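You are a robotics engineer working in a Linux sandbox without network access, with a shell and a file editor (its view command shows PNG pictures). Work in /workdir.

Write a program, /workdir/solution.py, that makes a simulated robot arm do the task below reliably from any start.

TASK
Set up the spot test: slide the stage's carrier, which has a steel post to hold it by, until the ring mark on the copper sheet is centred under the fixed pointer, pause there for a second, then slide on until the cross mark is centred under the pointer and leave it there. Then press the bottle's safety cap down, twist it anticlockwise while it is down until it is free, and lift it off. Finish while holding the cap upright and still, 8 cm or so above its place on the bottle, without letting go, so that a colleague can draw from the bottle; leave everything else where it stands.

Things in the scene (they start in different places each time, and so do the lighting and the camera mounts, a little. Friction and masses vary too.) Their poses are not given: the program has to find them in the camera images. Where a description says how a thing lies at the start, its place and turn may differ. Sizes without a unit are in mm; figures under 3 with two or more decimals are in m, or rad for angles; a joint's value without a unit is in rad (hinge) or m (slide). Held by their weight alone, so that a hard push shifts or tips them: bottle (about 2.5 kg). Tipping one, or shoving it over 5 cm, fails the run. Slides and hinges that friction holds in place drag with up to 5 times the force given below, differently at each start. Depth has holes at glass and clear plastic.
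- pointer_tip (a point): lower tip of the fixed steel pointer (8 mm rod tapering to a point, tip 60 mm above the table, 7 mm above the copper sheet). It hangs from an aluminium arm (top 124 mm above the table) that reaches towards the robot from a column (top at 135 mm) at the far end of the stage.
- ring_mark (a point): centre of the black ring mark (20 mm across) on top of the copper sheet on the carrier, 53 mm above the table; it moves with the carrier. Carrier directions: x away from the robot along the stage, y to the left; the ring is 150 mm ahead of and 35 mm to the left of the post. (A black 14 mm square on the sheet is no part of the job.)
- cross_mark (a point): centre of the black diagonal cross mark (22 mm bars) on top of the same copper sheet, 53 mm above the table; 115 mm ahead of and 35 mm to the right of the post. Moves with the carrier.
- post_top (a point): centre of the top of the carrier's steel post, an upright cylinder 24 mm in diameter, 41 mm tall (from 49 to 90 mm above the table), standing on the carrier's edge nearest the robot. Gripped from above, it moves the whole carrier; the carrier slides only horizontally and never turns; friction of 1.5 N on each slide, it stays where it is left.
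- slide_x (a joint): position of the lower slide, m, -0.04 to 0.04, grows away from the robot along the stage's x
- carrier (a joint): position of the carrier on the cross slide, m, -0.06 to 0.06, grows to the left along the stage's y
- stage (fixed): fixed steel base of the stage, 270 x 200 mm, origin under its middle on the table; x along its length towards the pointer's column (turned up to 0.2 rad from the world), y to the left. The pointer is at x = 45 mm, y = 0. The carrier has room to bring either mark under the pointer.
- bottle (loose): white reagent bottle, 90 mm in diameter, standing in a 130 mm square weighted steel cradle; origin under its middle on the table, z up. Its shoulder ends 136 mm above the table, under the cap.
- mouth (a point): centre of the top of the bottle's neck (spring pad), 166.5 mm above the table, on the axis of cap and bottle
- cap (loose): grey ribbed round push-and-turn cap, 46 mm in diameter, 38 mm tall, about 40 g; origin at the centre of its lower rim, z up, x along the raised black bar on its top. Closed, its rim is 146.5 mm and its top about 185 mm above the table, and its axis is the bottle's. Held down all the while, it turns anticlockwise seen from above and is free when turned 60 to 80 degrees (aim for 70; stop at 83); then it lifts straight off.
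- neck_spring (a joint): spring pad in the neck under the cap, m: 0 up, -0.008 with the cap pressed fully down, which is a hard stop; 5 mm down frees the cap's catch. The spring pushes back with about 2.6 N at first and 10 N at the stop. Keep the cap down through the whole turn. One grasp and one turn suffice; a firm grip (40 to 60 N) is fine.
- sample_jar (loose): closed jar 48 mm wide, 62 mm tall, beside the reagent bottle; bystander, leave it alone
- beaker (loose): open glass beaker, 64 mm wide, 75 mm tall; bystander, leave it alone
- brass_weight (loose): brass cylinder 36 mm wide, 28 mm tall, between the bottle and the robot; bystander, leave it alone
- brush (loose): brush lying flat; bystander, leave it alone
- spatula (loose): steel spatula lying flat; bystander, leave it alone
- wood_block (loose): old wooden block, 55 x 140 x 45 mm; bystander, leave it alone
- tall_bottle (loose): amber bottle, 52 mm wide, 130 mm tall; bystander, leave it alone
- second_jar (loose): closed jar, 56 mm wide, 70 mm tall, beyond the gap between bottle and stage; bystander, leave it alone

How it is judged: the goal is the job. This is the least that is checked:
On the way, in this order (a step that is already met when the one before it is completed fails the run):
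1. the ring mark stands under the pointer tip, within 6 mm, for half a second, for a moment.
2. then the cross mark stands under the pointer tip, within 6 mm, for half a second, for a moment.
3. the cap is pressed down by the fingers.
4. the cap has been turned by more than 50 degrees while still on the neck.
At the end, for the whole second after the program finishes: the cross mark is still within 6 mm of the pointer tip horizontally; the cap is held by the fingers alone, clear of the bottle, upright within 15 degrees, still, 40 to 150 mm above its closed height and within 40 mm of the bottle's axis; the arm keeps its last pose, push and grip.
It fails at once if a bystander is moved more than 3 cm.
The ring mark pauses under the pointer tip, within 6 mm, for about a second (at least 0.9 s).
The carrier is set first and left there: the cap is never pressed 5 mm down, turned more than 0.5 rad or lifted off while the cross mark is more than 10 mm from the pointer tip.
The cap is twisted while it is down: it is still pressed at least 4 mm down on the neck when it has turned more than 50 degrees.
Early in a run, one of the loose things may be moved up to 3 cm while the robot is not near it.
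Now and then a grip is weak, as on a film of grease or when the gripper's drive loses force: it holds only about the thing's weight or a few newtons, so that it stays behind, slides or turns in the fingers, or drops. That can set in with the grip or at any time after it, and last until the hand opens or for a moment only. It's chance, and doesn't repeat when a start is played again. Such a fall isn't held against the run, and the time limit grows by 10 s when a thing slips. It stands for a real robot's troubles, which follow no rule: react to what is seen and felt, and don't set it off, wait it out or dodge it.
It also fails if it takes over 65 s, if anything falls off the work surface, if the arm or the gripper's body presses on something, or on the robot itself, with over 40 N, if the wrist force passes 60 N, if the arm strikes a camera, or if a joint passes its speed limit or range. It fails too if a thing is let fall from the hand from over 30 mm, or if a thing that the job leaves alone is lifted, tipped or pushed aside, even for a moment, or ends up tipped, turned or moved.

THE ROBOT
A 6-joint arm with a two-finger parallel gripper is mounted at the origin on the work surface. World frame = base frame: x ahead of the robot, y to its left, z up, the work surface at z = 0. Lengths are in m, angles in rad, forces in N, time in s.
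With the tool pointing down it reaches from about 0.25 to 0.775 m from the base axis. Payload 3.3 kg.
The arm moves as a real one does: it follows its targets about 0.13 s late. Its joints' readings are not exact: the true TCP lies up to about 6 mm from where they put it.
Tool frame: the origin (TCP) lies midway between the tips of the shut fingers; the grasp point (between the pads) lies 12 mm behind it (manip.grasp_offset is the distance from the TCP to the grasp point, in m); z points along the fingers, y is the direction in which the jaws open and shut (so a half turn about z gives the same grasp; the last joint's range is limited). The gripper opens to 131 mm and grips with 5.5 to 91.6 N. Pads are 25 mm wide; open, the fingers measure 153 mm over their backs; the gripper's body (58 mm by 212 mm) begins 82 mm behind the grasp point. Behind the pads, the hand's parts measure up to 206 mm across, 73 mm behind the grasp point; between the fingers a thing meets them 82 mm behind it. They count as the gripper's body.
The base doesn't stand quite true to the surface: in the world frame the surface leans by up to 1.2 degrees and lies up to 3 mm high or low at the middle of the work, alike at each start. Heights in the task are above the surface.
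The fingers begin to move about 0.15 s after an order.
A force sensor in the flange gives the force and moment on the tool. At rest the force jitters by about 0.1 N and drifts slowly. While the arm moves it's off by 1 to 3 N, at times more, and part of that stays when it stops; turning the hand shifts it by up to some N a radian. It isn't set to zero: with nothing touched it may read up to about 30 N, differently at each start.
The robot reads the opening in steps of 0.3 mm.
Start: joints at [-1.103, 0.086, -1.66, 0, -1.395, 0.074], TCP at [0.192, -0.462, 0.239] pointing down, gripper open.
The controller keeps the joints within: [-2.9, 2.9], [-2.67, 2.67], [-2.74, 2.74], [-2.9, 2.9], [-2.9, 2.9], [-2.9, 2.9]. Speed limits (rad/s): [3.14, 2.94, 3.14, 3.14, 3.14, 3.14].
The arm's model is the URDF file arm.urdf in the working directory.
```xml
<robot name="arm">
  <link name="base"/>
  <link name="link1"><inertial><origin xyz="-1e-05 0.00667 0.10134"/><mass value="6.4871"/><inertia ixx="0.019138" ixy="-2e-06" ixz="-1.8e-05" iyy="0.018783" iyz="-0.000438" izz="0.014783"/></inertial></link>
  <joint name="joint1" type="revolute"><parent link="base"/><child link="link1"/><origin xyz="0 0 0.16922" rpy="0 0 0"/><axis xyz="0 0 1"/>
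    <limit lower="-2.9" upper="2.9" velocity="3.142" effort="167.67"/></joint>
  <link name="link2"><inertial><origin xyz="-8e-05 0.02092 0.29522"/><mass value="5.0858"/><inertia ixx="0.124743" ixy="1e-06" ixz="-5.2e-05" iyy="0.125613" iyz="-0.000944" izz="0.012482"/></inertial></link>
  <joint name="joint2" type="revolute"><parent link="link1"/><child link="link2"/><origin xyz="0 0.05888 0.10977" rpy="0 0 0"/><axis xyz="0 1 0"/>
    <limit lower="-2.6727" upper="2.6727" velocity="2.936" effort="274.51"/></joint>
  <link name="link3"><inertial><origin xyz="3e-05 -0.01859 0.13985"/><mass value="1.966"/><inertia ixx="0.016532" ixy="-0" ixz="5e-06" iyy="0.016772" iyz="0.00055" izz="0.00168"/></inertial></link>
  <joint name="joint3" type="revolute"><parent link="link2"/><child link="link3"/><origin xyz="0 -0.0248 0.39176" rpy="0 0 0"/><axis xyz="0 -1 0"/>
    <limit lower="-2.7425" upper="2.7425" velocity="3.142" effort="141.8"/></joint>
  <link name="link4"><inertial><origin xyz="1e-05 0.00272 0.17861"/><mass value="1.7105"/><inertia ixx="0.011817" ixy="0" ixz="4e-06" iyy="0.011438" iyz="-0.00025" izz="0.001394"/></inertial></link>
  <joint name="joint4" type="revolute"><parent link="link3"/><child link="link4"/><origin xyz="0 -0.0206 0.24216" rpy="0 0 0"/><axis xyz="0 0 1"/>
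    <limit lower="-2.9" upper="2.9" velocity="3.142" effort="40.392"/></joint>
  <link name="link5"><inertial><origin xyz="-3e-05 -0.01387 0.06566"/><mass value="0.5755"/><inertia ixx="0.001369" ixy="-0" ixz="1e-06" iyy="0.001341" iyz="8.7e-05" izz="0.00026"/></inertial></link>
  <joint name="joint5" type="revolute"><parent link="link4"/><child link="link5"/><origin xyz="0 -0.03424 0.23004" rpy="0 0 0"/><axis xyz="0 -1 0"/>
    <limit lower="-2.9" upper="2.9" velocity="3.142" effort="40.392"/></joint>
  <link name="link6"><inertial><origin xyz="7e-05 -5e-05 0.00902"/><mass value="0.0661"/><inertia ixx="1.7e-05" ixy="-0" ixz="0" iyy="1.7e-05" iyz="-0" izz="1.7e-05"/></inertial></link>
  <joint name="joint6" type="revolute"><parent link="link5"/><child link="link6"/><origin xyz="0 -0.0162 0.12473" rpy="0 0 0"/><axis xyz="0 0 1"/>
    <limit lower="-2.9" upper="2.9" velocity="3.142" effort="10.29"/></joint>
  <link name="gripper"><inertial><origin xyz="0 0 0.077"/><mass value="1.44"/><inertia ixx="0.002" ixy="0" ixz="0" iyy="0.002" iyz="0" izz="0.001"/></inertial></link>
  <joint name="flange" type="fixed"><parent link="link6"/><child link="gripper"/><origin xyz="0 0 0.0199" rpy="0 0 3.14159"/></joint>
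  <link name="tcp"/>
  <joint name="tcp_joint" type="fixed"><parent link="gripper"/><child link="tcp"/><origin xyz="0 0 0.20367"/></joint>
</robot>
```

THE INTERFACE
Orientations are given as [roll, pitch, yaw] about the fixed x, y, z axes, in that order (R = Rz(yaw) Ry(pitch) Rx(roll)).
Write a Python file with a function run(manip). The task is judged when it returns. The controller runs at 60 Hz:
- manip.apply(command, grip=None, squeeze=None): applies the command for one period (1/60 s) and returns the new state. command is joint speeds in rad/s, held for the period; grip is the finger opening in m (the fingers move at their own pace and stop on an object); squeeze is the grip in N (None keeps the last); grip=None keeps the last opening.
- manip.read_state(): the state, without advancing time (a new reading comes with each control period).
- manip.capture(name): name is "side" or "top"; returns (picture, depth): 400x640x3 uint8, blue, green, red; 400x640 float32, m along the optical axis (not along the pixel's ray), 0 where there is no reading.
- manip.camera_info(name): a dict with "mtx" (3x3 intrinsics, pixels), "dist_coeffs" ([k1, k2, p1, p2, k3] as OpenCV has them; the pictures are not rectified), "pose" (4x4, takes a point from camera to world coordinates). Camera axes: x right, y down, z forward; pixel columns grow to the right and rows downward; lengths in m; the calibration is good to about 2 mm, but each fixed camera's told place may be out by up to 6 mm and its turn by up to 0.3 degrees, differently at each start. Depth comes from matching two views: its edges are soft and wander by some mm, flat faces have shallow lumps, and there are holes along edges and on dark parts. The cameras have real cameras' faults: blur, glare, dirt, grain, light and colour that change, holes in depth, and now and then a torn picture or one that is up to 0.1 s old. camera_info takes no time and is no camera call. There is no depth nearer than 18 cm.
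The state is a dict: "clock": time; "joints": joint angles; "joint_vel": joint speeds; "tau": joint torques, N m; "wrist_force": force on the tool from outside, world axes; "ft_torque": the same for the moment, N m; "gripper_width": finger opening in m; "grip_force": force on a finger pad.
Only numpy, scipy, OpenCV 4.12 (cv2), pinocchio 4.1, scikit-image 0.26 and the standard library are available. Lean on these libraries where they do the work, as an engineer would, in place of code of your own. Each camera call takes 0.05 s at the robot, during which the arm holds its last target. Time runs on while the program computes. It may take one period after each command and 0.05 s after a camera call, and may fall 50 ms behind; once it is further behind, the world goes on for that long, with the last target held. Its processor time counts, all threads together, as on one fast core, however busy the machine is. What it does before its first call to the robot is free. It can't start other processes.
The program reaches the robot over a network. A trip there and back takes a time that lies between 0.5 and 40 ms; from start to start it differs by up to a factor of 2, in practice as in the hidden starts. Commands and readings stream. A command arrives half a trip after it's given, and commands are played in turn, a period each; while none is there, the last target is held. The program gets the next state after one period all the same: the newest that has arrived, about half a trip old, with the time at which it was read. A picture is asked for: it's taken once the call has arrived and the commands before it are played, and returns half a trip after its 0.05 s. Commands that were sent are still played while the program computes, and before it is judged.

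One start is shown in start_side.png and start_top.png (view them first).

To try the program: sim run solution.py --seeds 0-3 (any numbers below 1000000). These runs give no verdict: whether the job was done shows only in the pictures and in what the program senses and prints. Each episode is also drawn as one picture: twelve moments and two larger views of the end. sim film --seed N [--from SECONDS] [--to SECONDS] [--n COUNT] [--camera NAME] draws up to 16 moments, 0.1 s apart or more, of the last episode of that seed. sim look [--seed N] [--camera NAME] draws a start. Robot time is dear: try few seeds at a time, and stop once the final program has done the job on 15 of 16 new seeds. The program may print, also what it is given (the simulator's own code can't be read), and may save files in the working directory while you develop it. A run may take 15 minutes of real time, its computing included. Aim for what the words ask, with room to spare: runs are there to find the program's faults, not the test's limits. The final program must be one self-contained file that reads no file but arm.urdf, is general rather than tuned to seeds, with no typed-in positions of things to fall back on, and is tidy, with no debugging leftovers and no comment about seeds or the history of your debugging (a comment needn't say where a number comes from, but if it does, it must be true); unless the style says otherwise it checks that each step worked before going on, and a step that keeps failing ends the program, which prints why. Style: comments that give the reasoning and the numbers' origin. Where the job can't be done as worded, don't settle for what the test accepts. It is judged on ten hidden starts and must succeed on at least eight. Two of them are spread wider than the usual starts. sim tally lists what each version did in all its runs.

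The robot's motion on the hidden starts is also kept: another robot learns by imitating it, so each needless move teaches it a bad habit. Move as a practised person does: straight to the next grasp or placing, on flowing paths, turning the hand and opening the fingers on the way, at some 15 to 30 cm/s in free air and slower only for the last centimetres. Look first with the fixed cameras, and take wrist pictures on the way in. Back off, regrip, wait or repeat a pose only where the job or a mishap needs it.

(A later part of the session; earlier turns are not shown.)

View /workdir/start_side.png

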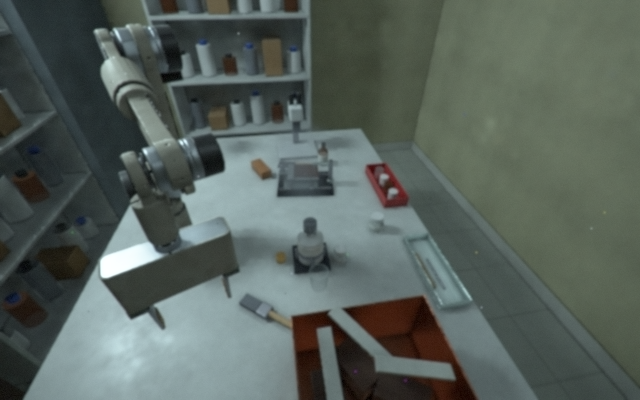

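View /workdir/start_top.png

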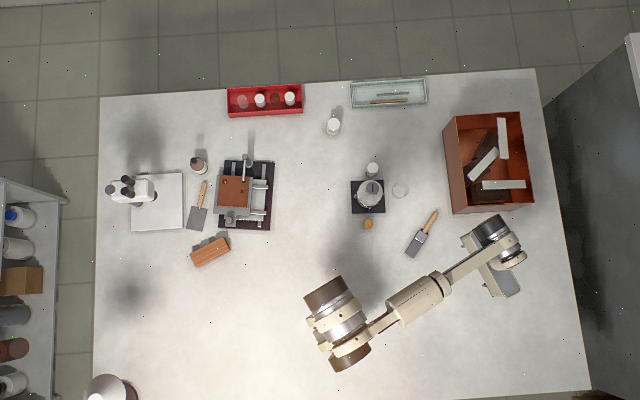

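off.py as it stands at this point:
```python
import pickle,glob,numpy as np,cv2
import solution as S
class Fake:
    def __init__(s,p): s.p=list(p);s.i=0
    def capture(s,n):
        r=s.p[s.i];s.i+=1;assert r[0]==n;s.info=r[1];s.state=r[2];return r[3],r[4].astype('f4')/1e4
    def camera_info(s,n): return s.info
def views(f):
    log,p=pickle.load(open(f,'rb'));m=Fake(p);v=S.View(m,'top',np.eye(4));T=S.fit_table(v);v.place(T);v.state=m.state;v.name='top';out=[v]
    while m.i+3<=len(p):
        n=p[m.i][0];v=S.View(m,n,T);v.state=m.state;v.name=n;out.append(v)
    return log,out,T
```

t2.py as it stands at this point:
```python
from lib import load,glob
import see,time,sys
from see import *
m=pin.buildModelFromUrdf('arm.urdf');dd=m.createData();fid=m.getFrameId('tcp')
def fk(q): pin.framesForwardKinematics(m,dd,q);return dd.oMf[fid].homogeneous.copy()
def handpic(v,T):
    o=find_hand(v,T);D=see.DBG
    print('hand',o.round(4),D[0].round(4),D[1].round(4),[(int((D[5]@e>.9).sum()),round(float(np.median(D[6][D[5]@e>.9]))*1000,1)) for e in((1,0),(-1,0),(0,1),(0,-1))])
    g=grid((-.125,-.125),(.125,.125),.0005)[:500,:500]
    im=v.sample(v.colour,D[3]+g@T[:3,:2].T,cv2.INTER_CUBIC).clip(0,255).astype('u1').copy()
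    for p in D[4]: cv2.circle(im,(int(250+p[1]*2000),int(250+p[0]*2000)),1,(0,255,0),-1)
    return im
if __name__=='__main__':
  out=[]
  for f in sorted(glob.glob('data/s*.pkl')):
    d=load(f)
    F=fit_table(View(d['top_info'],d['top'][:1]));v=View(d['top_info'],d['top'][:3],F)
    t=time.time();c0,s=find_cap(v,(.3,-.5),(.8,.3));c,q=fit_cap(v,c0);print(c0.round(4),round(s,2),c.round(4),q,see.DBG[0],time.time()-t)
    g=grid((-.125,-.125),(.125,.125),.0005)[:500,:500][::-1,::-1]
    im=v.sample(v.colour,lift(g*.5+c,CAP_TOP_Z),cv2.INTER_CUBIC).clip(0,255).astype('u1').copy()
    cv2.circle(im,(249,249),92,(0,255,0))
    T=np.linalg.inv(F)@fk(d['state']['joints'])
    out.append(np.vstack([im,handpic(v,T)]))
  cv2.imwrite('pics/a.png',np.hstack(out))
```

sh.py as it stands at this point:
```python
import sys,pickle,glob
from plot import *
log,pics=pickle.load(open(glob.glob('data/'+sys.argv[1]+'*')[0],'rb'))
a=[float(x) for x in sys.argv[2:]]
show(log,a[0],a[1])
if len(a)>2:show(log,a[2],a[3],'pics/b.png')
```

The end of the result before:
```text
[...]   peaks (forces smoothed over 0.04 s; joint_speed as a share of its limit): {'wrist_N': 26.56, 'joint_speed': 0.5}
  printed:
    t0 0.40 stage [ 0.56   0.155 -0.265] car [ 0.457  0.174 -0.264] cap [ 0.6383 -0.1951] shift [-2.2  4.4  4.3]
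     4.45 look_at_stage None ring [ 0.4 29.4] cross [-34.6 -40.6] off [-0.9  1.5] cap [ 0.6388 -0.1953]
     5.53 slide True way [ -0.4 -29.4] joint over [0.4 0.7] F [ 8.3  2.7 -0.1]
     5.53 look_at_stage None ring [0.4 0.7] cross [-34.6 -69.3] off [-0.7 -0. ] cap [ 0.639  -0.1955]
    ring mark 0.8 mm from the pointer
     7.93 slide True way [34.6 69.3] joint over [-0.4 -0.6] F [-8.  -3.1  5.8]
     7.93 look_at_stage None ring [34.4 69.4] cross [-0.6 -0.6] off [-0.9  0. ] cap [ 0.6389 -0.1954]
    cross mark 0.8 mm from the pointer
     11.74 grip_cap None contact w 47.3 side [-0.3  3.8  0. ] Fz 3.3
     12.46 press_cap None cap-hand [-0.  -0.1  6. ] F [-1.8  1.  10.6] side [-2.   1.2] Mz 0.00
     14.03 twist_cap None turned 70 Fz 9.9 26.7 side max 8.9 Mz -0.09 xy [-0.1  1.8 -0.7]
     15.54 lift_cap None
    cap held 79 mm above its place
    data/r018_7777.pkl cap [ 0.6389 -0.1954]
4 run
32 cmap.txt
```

```bash
cd /workdir; cat > t7.py <<'E'
from off import *
from t2 import fk
np.set_printoptions(suppress=True,precision=3,linewidth=200)
sc=[]
bm,fo=S.best_match,S.fit_outline
def b(*a): r=bm(*a);sc.append(('m',r[1]));return r
def o(*a,**k): r=fo(*a,**k);sc.append(('o',r[1]));return r
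S.best_match,S.fit_outline=b,o
ims=[];sh=[];hs=[]
for line in open('cmap.txt'):
    seed,f=line.split();log,vs,T=views(f);v=vs[0];H=np.linalg.inv(T)@fk(v.state['joints'])
    def q():
        r=(round(float(max(x for k,x in sc if k=='m')),2),[round(float(x),2) for k,x in sc if k=='o']);sc.clear();return r
    car=S.find_carrier(v,S.WORK_LO,S.WORK_HI,np.arange(-1,1.01,.1));q1=q();st=S.find_stage(v,car);q2=q();cap=S.find_cap(v,S.WORK_LO,S.WORK_HI);q3=q();s=S.find_hand(v,H[:3,3],H[:3,:3]);q()
    print(seed,st,(car-st)[:2]@S.rot2(st[2]),'%.3f'%(car-st)[2],cap,q1,q2,q3,(s*1e3).round(1));sh.append(s)
    g=S.grid((-.16,-.13),(.16,.13),.001)[::-1,::-1];W=lambda p,z:S.at_height(np.array(p)@S.rot2(st[2]).T+st[:2],z)
    im=v.sample(v.colour,W(g,.053),2).clip(0,255).astype('u1').copy()
    def mark(P,c):
        P=np.array(P);C=v.pose[:3,3];p=C+(P-C)*(.053-C[2])/(P[2]-C[2]);p=(p[:2]-st[:2])@S.rot2(st[2]);cv2.drawMarker(im,(int(round(130-p[1]*1e3)),int(round(160-p[0]*1e3))),c,0,5)
    for m_,z in((S.RING,.053),(S.CROSS,.053),((0,0),.09)):mark(np.r_[car[:2]+S.rot2(car[2])@m_,z],(0,255,0))
    mark(W((.045,0),.124),(0,0,255));mark(W((.034,0),.124),(0,0,255));mark(W((.122,0),.135),(0,0,255))
    ims.append(im[:320,:250])
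    g=S.grid((-.05,-.125),(.05,.125),.0005)[:200,:500];im=v.sample(v.colour,H[:3,3]+s-S.FLANGE*H[:3,2]+g@H[:3,:2].T,2).clip(0,255).astype('u1').copy()
    for x in(38,462):
        for y in(42,158):cv2.drawMarker(im,(x,y),(0,255,0),0,30)
    hs.append(im)
print(np.mean(sh,0)*1e3,np.std(sh,0)*1e3)
cv2.imwrite('pics/a.png',np.vstack([np.hstack(ims[i:i+8]) for i in range(0,32,8)]))
cv2.imwrite('pics/b.png',np.vstack([np.hstack(hs[i:i+4]) for i in range(0,32,4)]))
E
python3 t7.py
```

View /workdir/pics/a.png

View /workdir/pics/b.png

```text
100: [ 0.551  0.244 -0.409] [-0.056  0.025] -0.002 [ 0.612 -0.166] (0.79, [0.88]) (1.21, [0.72]) (1.79, [0.71]) [ -1.3 -10.6   1.3]
101: [ 0.522  0.077 -0.385] [-0.104  0.049] 0.001 [ 0.624 -0.21 ] (0.88, [0.92]) (0.69, [0.76]) (1.7, [0.85]) [ 3.6 -0.1 -2.3]
102: [0.539 0.222 0.359] [-0.077  0.015] 0.000 [ 0.577 -0.173] (0.84, [0.9]) (1.17, [0.94]) (1.72, [0.79]) [6.3 5.  6.2]
103: [ 0.513  0.187 -0.185] [-0.064 -0.012] 0.001 [ 0.528 -0.073] (0.8, [0.78]) (1.33, [0.91]) (1.74, [0.75]) [ 2.8 11.5 -1.4]
104: [ 0.598  0.165 -0.032] [-0.099  0.038] -0.010 [ 0.49  -0.226] (0.87, [0.94]) (0.89, [0.78]) (1.6, [0.88]) [-2.5  3.3  0. ]
105: [0.623 0.231 0.156] [-0.097 -0.004] -0.001 [ 0.657 -0.19 ] (0.88, [0.86]) (1.01, [0.83]) (1.65, [0.71]) [ 5.4 11.2 -0.7]
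106: [ 0.609  0.166 -0.058] [-0.057 -0.009] -0.000 [ 0.424 -0.285] (0.81, [0.94]) (1.3, [0.87]) (1.62, [0.77]) [-0.8 -3.9  2.9]
107: [0.556 0.277 0.019] [-0.09  -0.013] -0.003 [ 0.49  -0.187] (0.89, [0.93]) (1.08, [0.92]) (1.64, [0.98]) [ 2.8 -7.5  4.5]
108: [0.531 0.279 0.249] [-0.108 -0.014] -0.002 [ 0.463 -0.082] (0.87, [0.93]) (0.98, [0.89]) (1.77, [0.92]) [-1.9 -2.1  9.7]
109: [ 0.492  0.221 -0.205] [-0.082 -0.006] -0.000 [ 0.428 -0.286] (0.88, [0.95]) (1.19, [0.94]) (1.73, [0.85]) [-1.  -8.7  4.4]
110: [0.565 0.233 0.088] [-0.108  0.046] 0.003 [ 0.601 -0.154] (0.86, [0.84]) (1.0, [0.77]) (1.72, [0.81]) [-12.6   0.4   1.8]
111: [ 0.646  0.059 -0.197] [-0.091 -0.02 ] 0.002 [ 0.632 -0.294] (0.87, [0.88]) (0.99, [0.95]) (1.57, [0.81]) [-0.2 -4.8  5.4]
112: [ 0.562  0.21  -0.06 ] [-0.119  0.017] 0.001 [ 0.571 -0.216] (0.88, [0.9]) (0.96, [0.76]) (1.67, [0.79]) [1.4 6.4 4.6]
113: [0.603 0.11  0.087] [-0.093  0.054] 0.004 [ 0.469 -0.202] (0.87, [0.86]) (0.83, [0.76]) (1.58, [0.88]) [6.3 1.1 0.4]
114: [ 0.579  0.106 -0.202] [-0.082  0.029] 0.002 [ 0.52  -0.177] (0.85, [0.89]) (0.95, [0.75]) (1.72, [0.98]) [-4.3 -9.   6.3]
115: [0.598 0.205 0.483] [-0.125 -0.011] -0.001 [ 0.649 -0.166] (0.9, [0.94]) (1.02, [0.86]) (1.58, [0.6]) [-0.8  3.9 13.1]
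116: [0.467 0.219 0.326] [-0.09   0.025] 0.001 [ 0.589 -0.192] (0.84, [0.94]) (0.95, [0.77]) (1.72, [0.77]) [-6.4  7.6  1.1]
117: [0.547 0.223 0.173] [-0.088  0.003] -0.004 [ 0.521 -0.238] (0.86, [0.88]) (1.12, [0.9]) (1.66, [0.69]) [-3.9  8.6  4.8]
118: [ 0.522  0.301 -0.207] [-0.088 -0.017] -0.002 [ 0.531 -0.262] (0.86, [0.97]) (1.15, [0.92]) (1.69, [0.75]) [-2.7 -0.2  7.9]
119: [ 0.581  0.213 -0.071] [-0.072 -0.018] 0.002 [ 0.476 -0.261] (0.82, [0.87]) (1.18, [0.95]) (1.79, [0.56]) [0.  9.  4.3]
120: [ 0.599  0.107 -0.091] [-0.084  0.022] 0.001 [ 0.588 -0.257] (0.86, [0.92]) (1.02, [0.81]) (1.63, [0.58]) [ 3.4 -2.6 10.4]
121: [0.571 0.159 0.277] [-0.083  0.039] 0.003 [ 0.501 -0.304] (0.83, [0.91]) (1.03, [0.7]) (1.7, [0.94]) [-9.3 -8.6  0.4]
122: [ 0.613  0.141 -0.148] [-0.068  0.017] 0.006 [ 0.637 -0.198] (0.86, [0.88]) (1.08, [0.86]) (1.68, [0.65]) [-11.   -2.3   1.9]
123: [ 0.566  0.043 -0.399] [-0.113  0.041] 0.004 [ 0.616 -0.242] (0.88, [0.91]) (0.75, [0.72]) (1.72, [0.75]) [ 4.5  4.1 -0.4]
124: [0.622 0.118 0.317] [-0.079  0.05 ] 0.005 [ 0.601 -0.124] (0.86, [0.86]) (1.03, [0.77]) (1.71, [0.79]) [10.4  2.4  5.7]
125: [0.508 0.25  0.269] [-0.118  0.039] 0.002 [ 0.615 -0.146] (0.86, [0.91]) (0.84, [0.68]) (1.72, [0.83]) [-5.1 -0.8  7.3]
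126: [0.467 0.288 0.291] [-0.116 -0.012] -0.003 [ 0.623 -0.28 ] (0.9, [0.9]) (1.07, [0.84]) (1.67, [0.69]) [ 0.9 -2.2  7.5]
127: [ 0.56   0.118 -0.001] [-0.103  0.024] -0.005 [ 0.652 -0.173] (0.87, [0.91]) (0.8, [0.78]) (1.65, [0.81]) [0.6 2.6 5.5]
128: [0.566 0.242 0.181] [-0.119  0.024] -0.000 [ 0.645 -0.131] (0.9, [0.93]) (0.75, [0.75]) (1.52, [0.83]) [1.  1.1 7.7]
129: [0.55  0.204 0.554] [-0.07   0.039] -0.000 [ 0.526 -0.275] (0.83, [0.91]) (0.98, [0.76]) (1.77, [0.79]) [-3.6 -0.5  5.7]
130: [0.53  0.152 0.238] [-0.071  0.014] 0.005 [ 0.59  -0.238] (0.83, [0.89]) (1.21, [0.92]) (1.66, [0.79]) [1.  4.1 1.7]
131: [ 0.584  0.19  -0.076] [-0.119  0.054] 0.001 [ 0.488 -0.196] (0.9, [0.89]) (0.85, [0.7]) (1.76, [0.73]) [-4.6  1.9  1.6]
[-0.676  0.637  4.054] [4.968 5.751 3.616]
```

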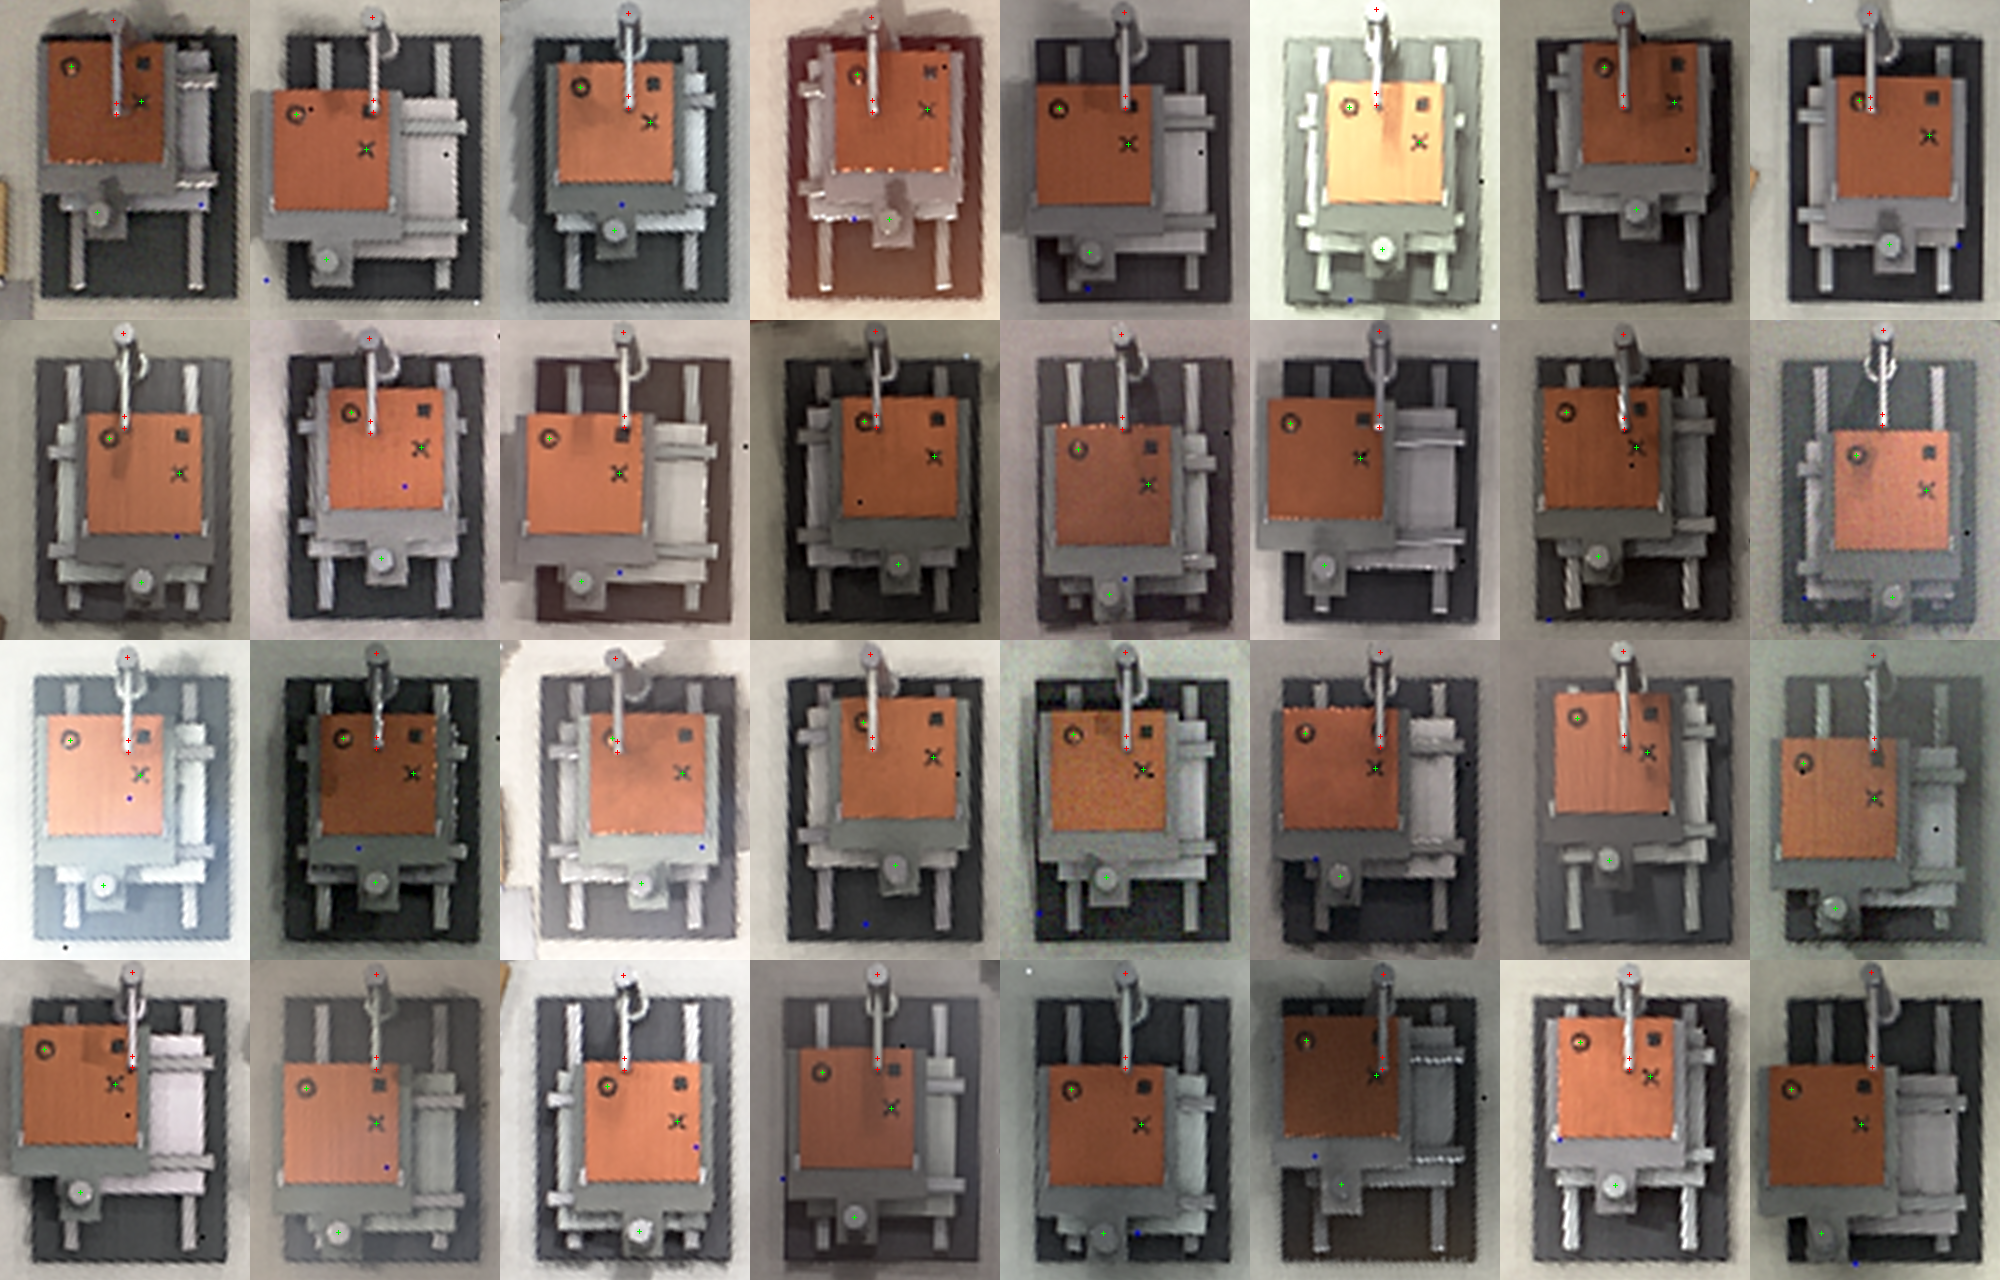

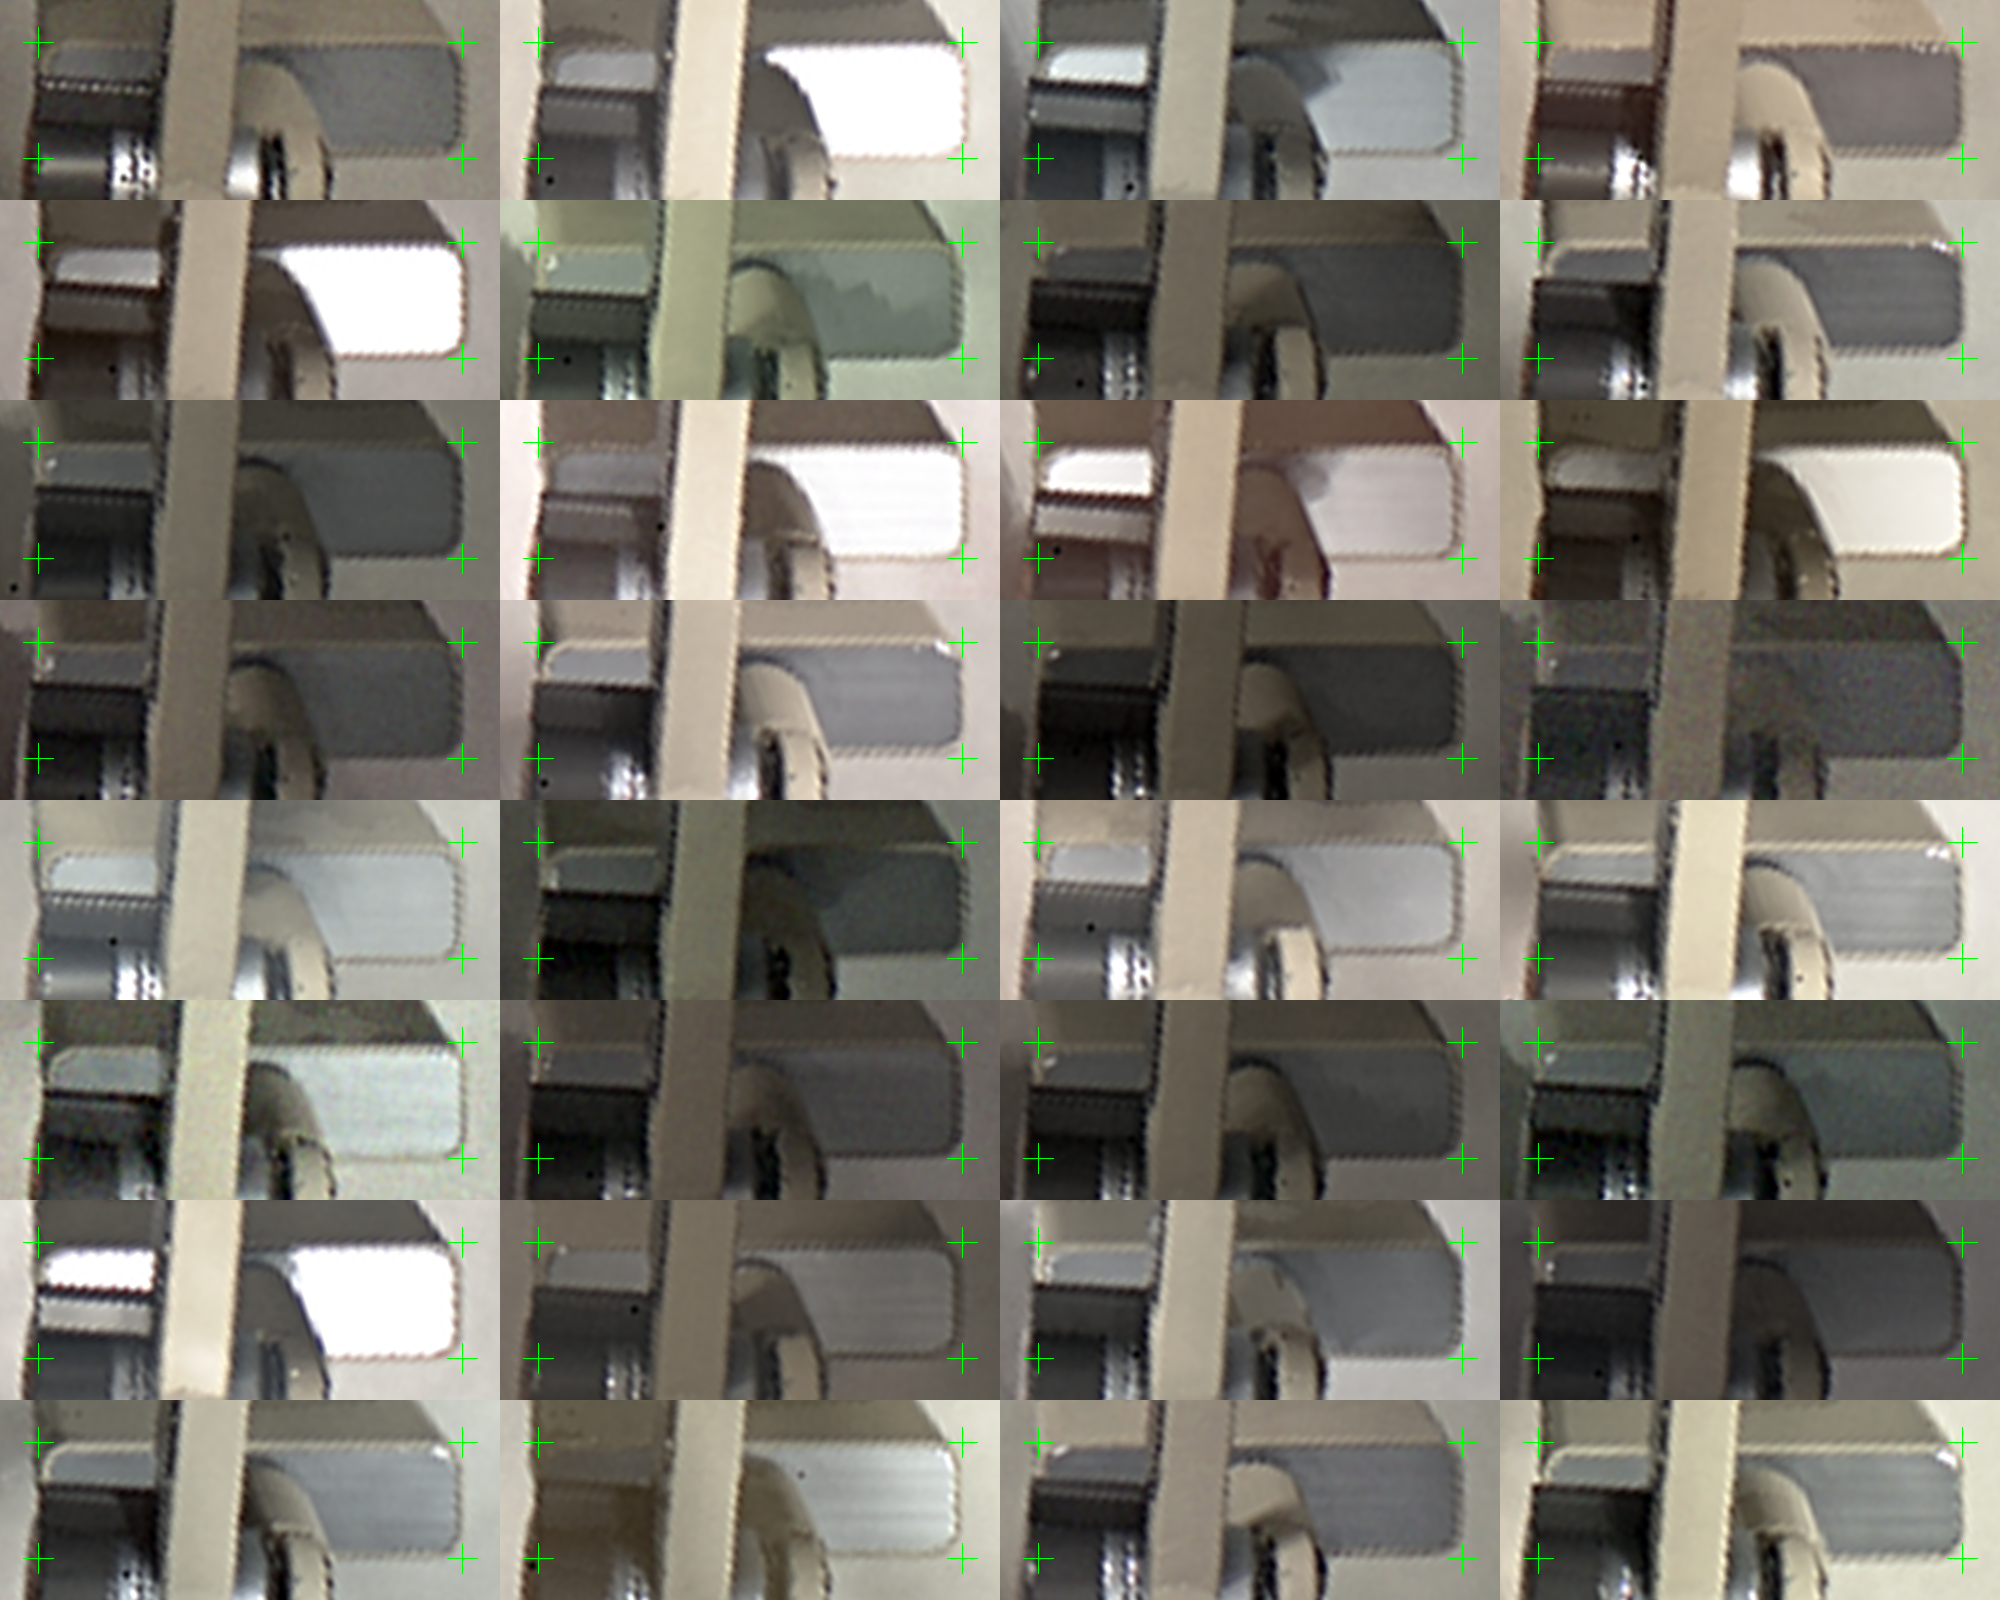

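```bash
cd /workdir; cat > t8.py <<'E'
from off import *
from t2 import fk
np.set_printoptions(suppress=True,precision=1,linewidth=200)
for f in sorted(glob.glob('data/r00[0-27-9]*')+glob.glob('data/r01*')):
    log,vs,T=views(f);Ti=np.linalg.inv(T);row=[]
    sl=[l for l in log if l['tag']=='slide'];R=sl[0]['T'][:3,:3]
    F=np.array([l['wrist_force'] for l in sl])@R;M=np.array([l['ft_torque'] for l in sl])@R
    Fy=-M[:,0]/.192
    c=np.polyfit(Fy,M[:,2],1)
    for v in vs[:4]:
        H=Ti@fk(v.state['joints']);row.append(S.find_hand(v,H[:3,3],H[:3,:3]))
    ex=R[:2,0]/np.linalg.norm(R[:2,0])
    print(f[5:9],'felt post offset %.1f'%(c[0]*1e3),'seen',np.array([(row[0]-r)[:2]@ex*1e3 for r in row[1:]]))
from scipy import interpolate
def bez(*c): return interpolate.BPoly(np.array(c)[:,None],[0,1])(np.linspace(0,1,600))
rng=np.random.default_rng(0);w1=[];w2=[]
for i in range(3000):
    st=rng.uniform((.45,.03),(.68,.36));yaw=rng.uniform(-.7,.7);cap=rng.uniform((.38,-.33),(.69,-.05))
    if np.linalg.norm(st-cap)<.24:continue
    R=S.rot2(yaw);post=st+R@rng.uniform((-.13,-.02),(-.05,.06));g=np.r_[post,.066]
    p=bez([.19,-.46,.238],[*post,.26],g+[0,0,.08],g);k=np.linalg.norm(p[:,:2]-cap,axis=1)<.075
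    if k.any():w1.append(p[k,2].min()-.187)
    a=np.r_[st+R@(-.07,.035),.066];p=bez(a,[*a[:2],.29],[*cap,.29],[*cap,.1585]);d=np.linalg.norm(p[:,:2]-cap,axis=1);k=(d>.011)&(d<.075)
    near=np.min([np.linalg.norm(p[:,:2]-(st+R@(x,0)),axis=1) for x in(.034,.08,.122)],0)<.065
    w2.append((p[k,2].min()-.187,p[near,2].min()-.135 if near.any() else 1))
print(np.min(w1)*1e3,np.min(w2,0)*1e3)
E
python3 t8.py; python3 sh.py r016 11 17
```

View /workdir/pics/a.png

```text
r000 felt post offset -15.7 seen [-1.6 -1.9 -2. ]
r001 felt post offset -4.9 seen [ 0.5 -1.8 -1.6]
r002 felt post offset 3.5 seen [-3.5 -2.  -3.2]
r007 felt post offset -35.9 seen [-6.9 -5.3 -5.5]
r008 felt post offset -16.4 seen [-0.9 -2.2 -1. ]
r009 felt post offset -33.9 seen [-5.1 -4.2 -5.2]
r010 felt post offset -17.7 seen [-1.5 -2.  -2.4]
r011 felt post offset -18.1 seen [-2.3 -2.3 -3.3]
r012 felt post offset -19.2 seen [ 0.1 -1.6 -1.3]
r013 felt post offset -3.8 seen [-2.1 -2.6 -2.6]
r014 felt post offset -29.0 seen [-8.2 -8.6 -8.7]
r015 felt post offset -18.5 seen [-1.5 -2.1 -1.5]
r016 felt post offset -36.1 seen [-6.4 -5.7 -5.7]
r017 felt post offset -30.5 seen [-8.2 -8.5 -8.1]
r018 felt post offset -16.8 seen [-0.8 -0.6  0.2]
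5.206501742524516 [-2.2 20.3]
```

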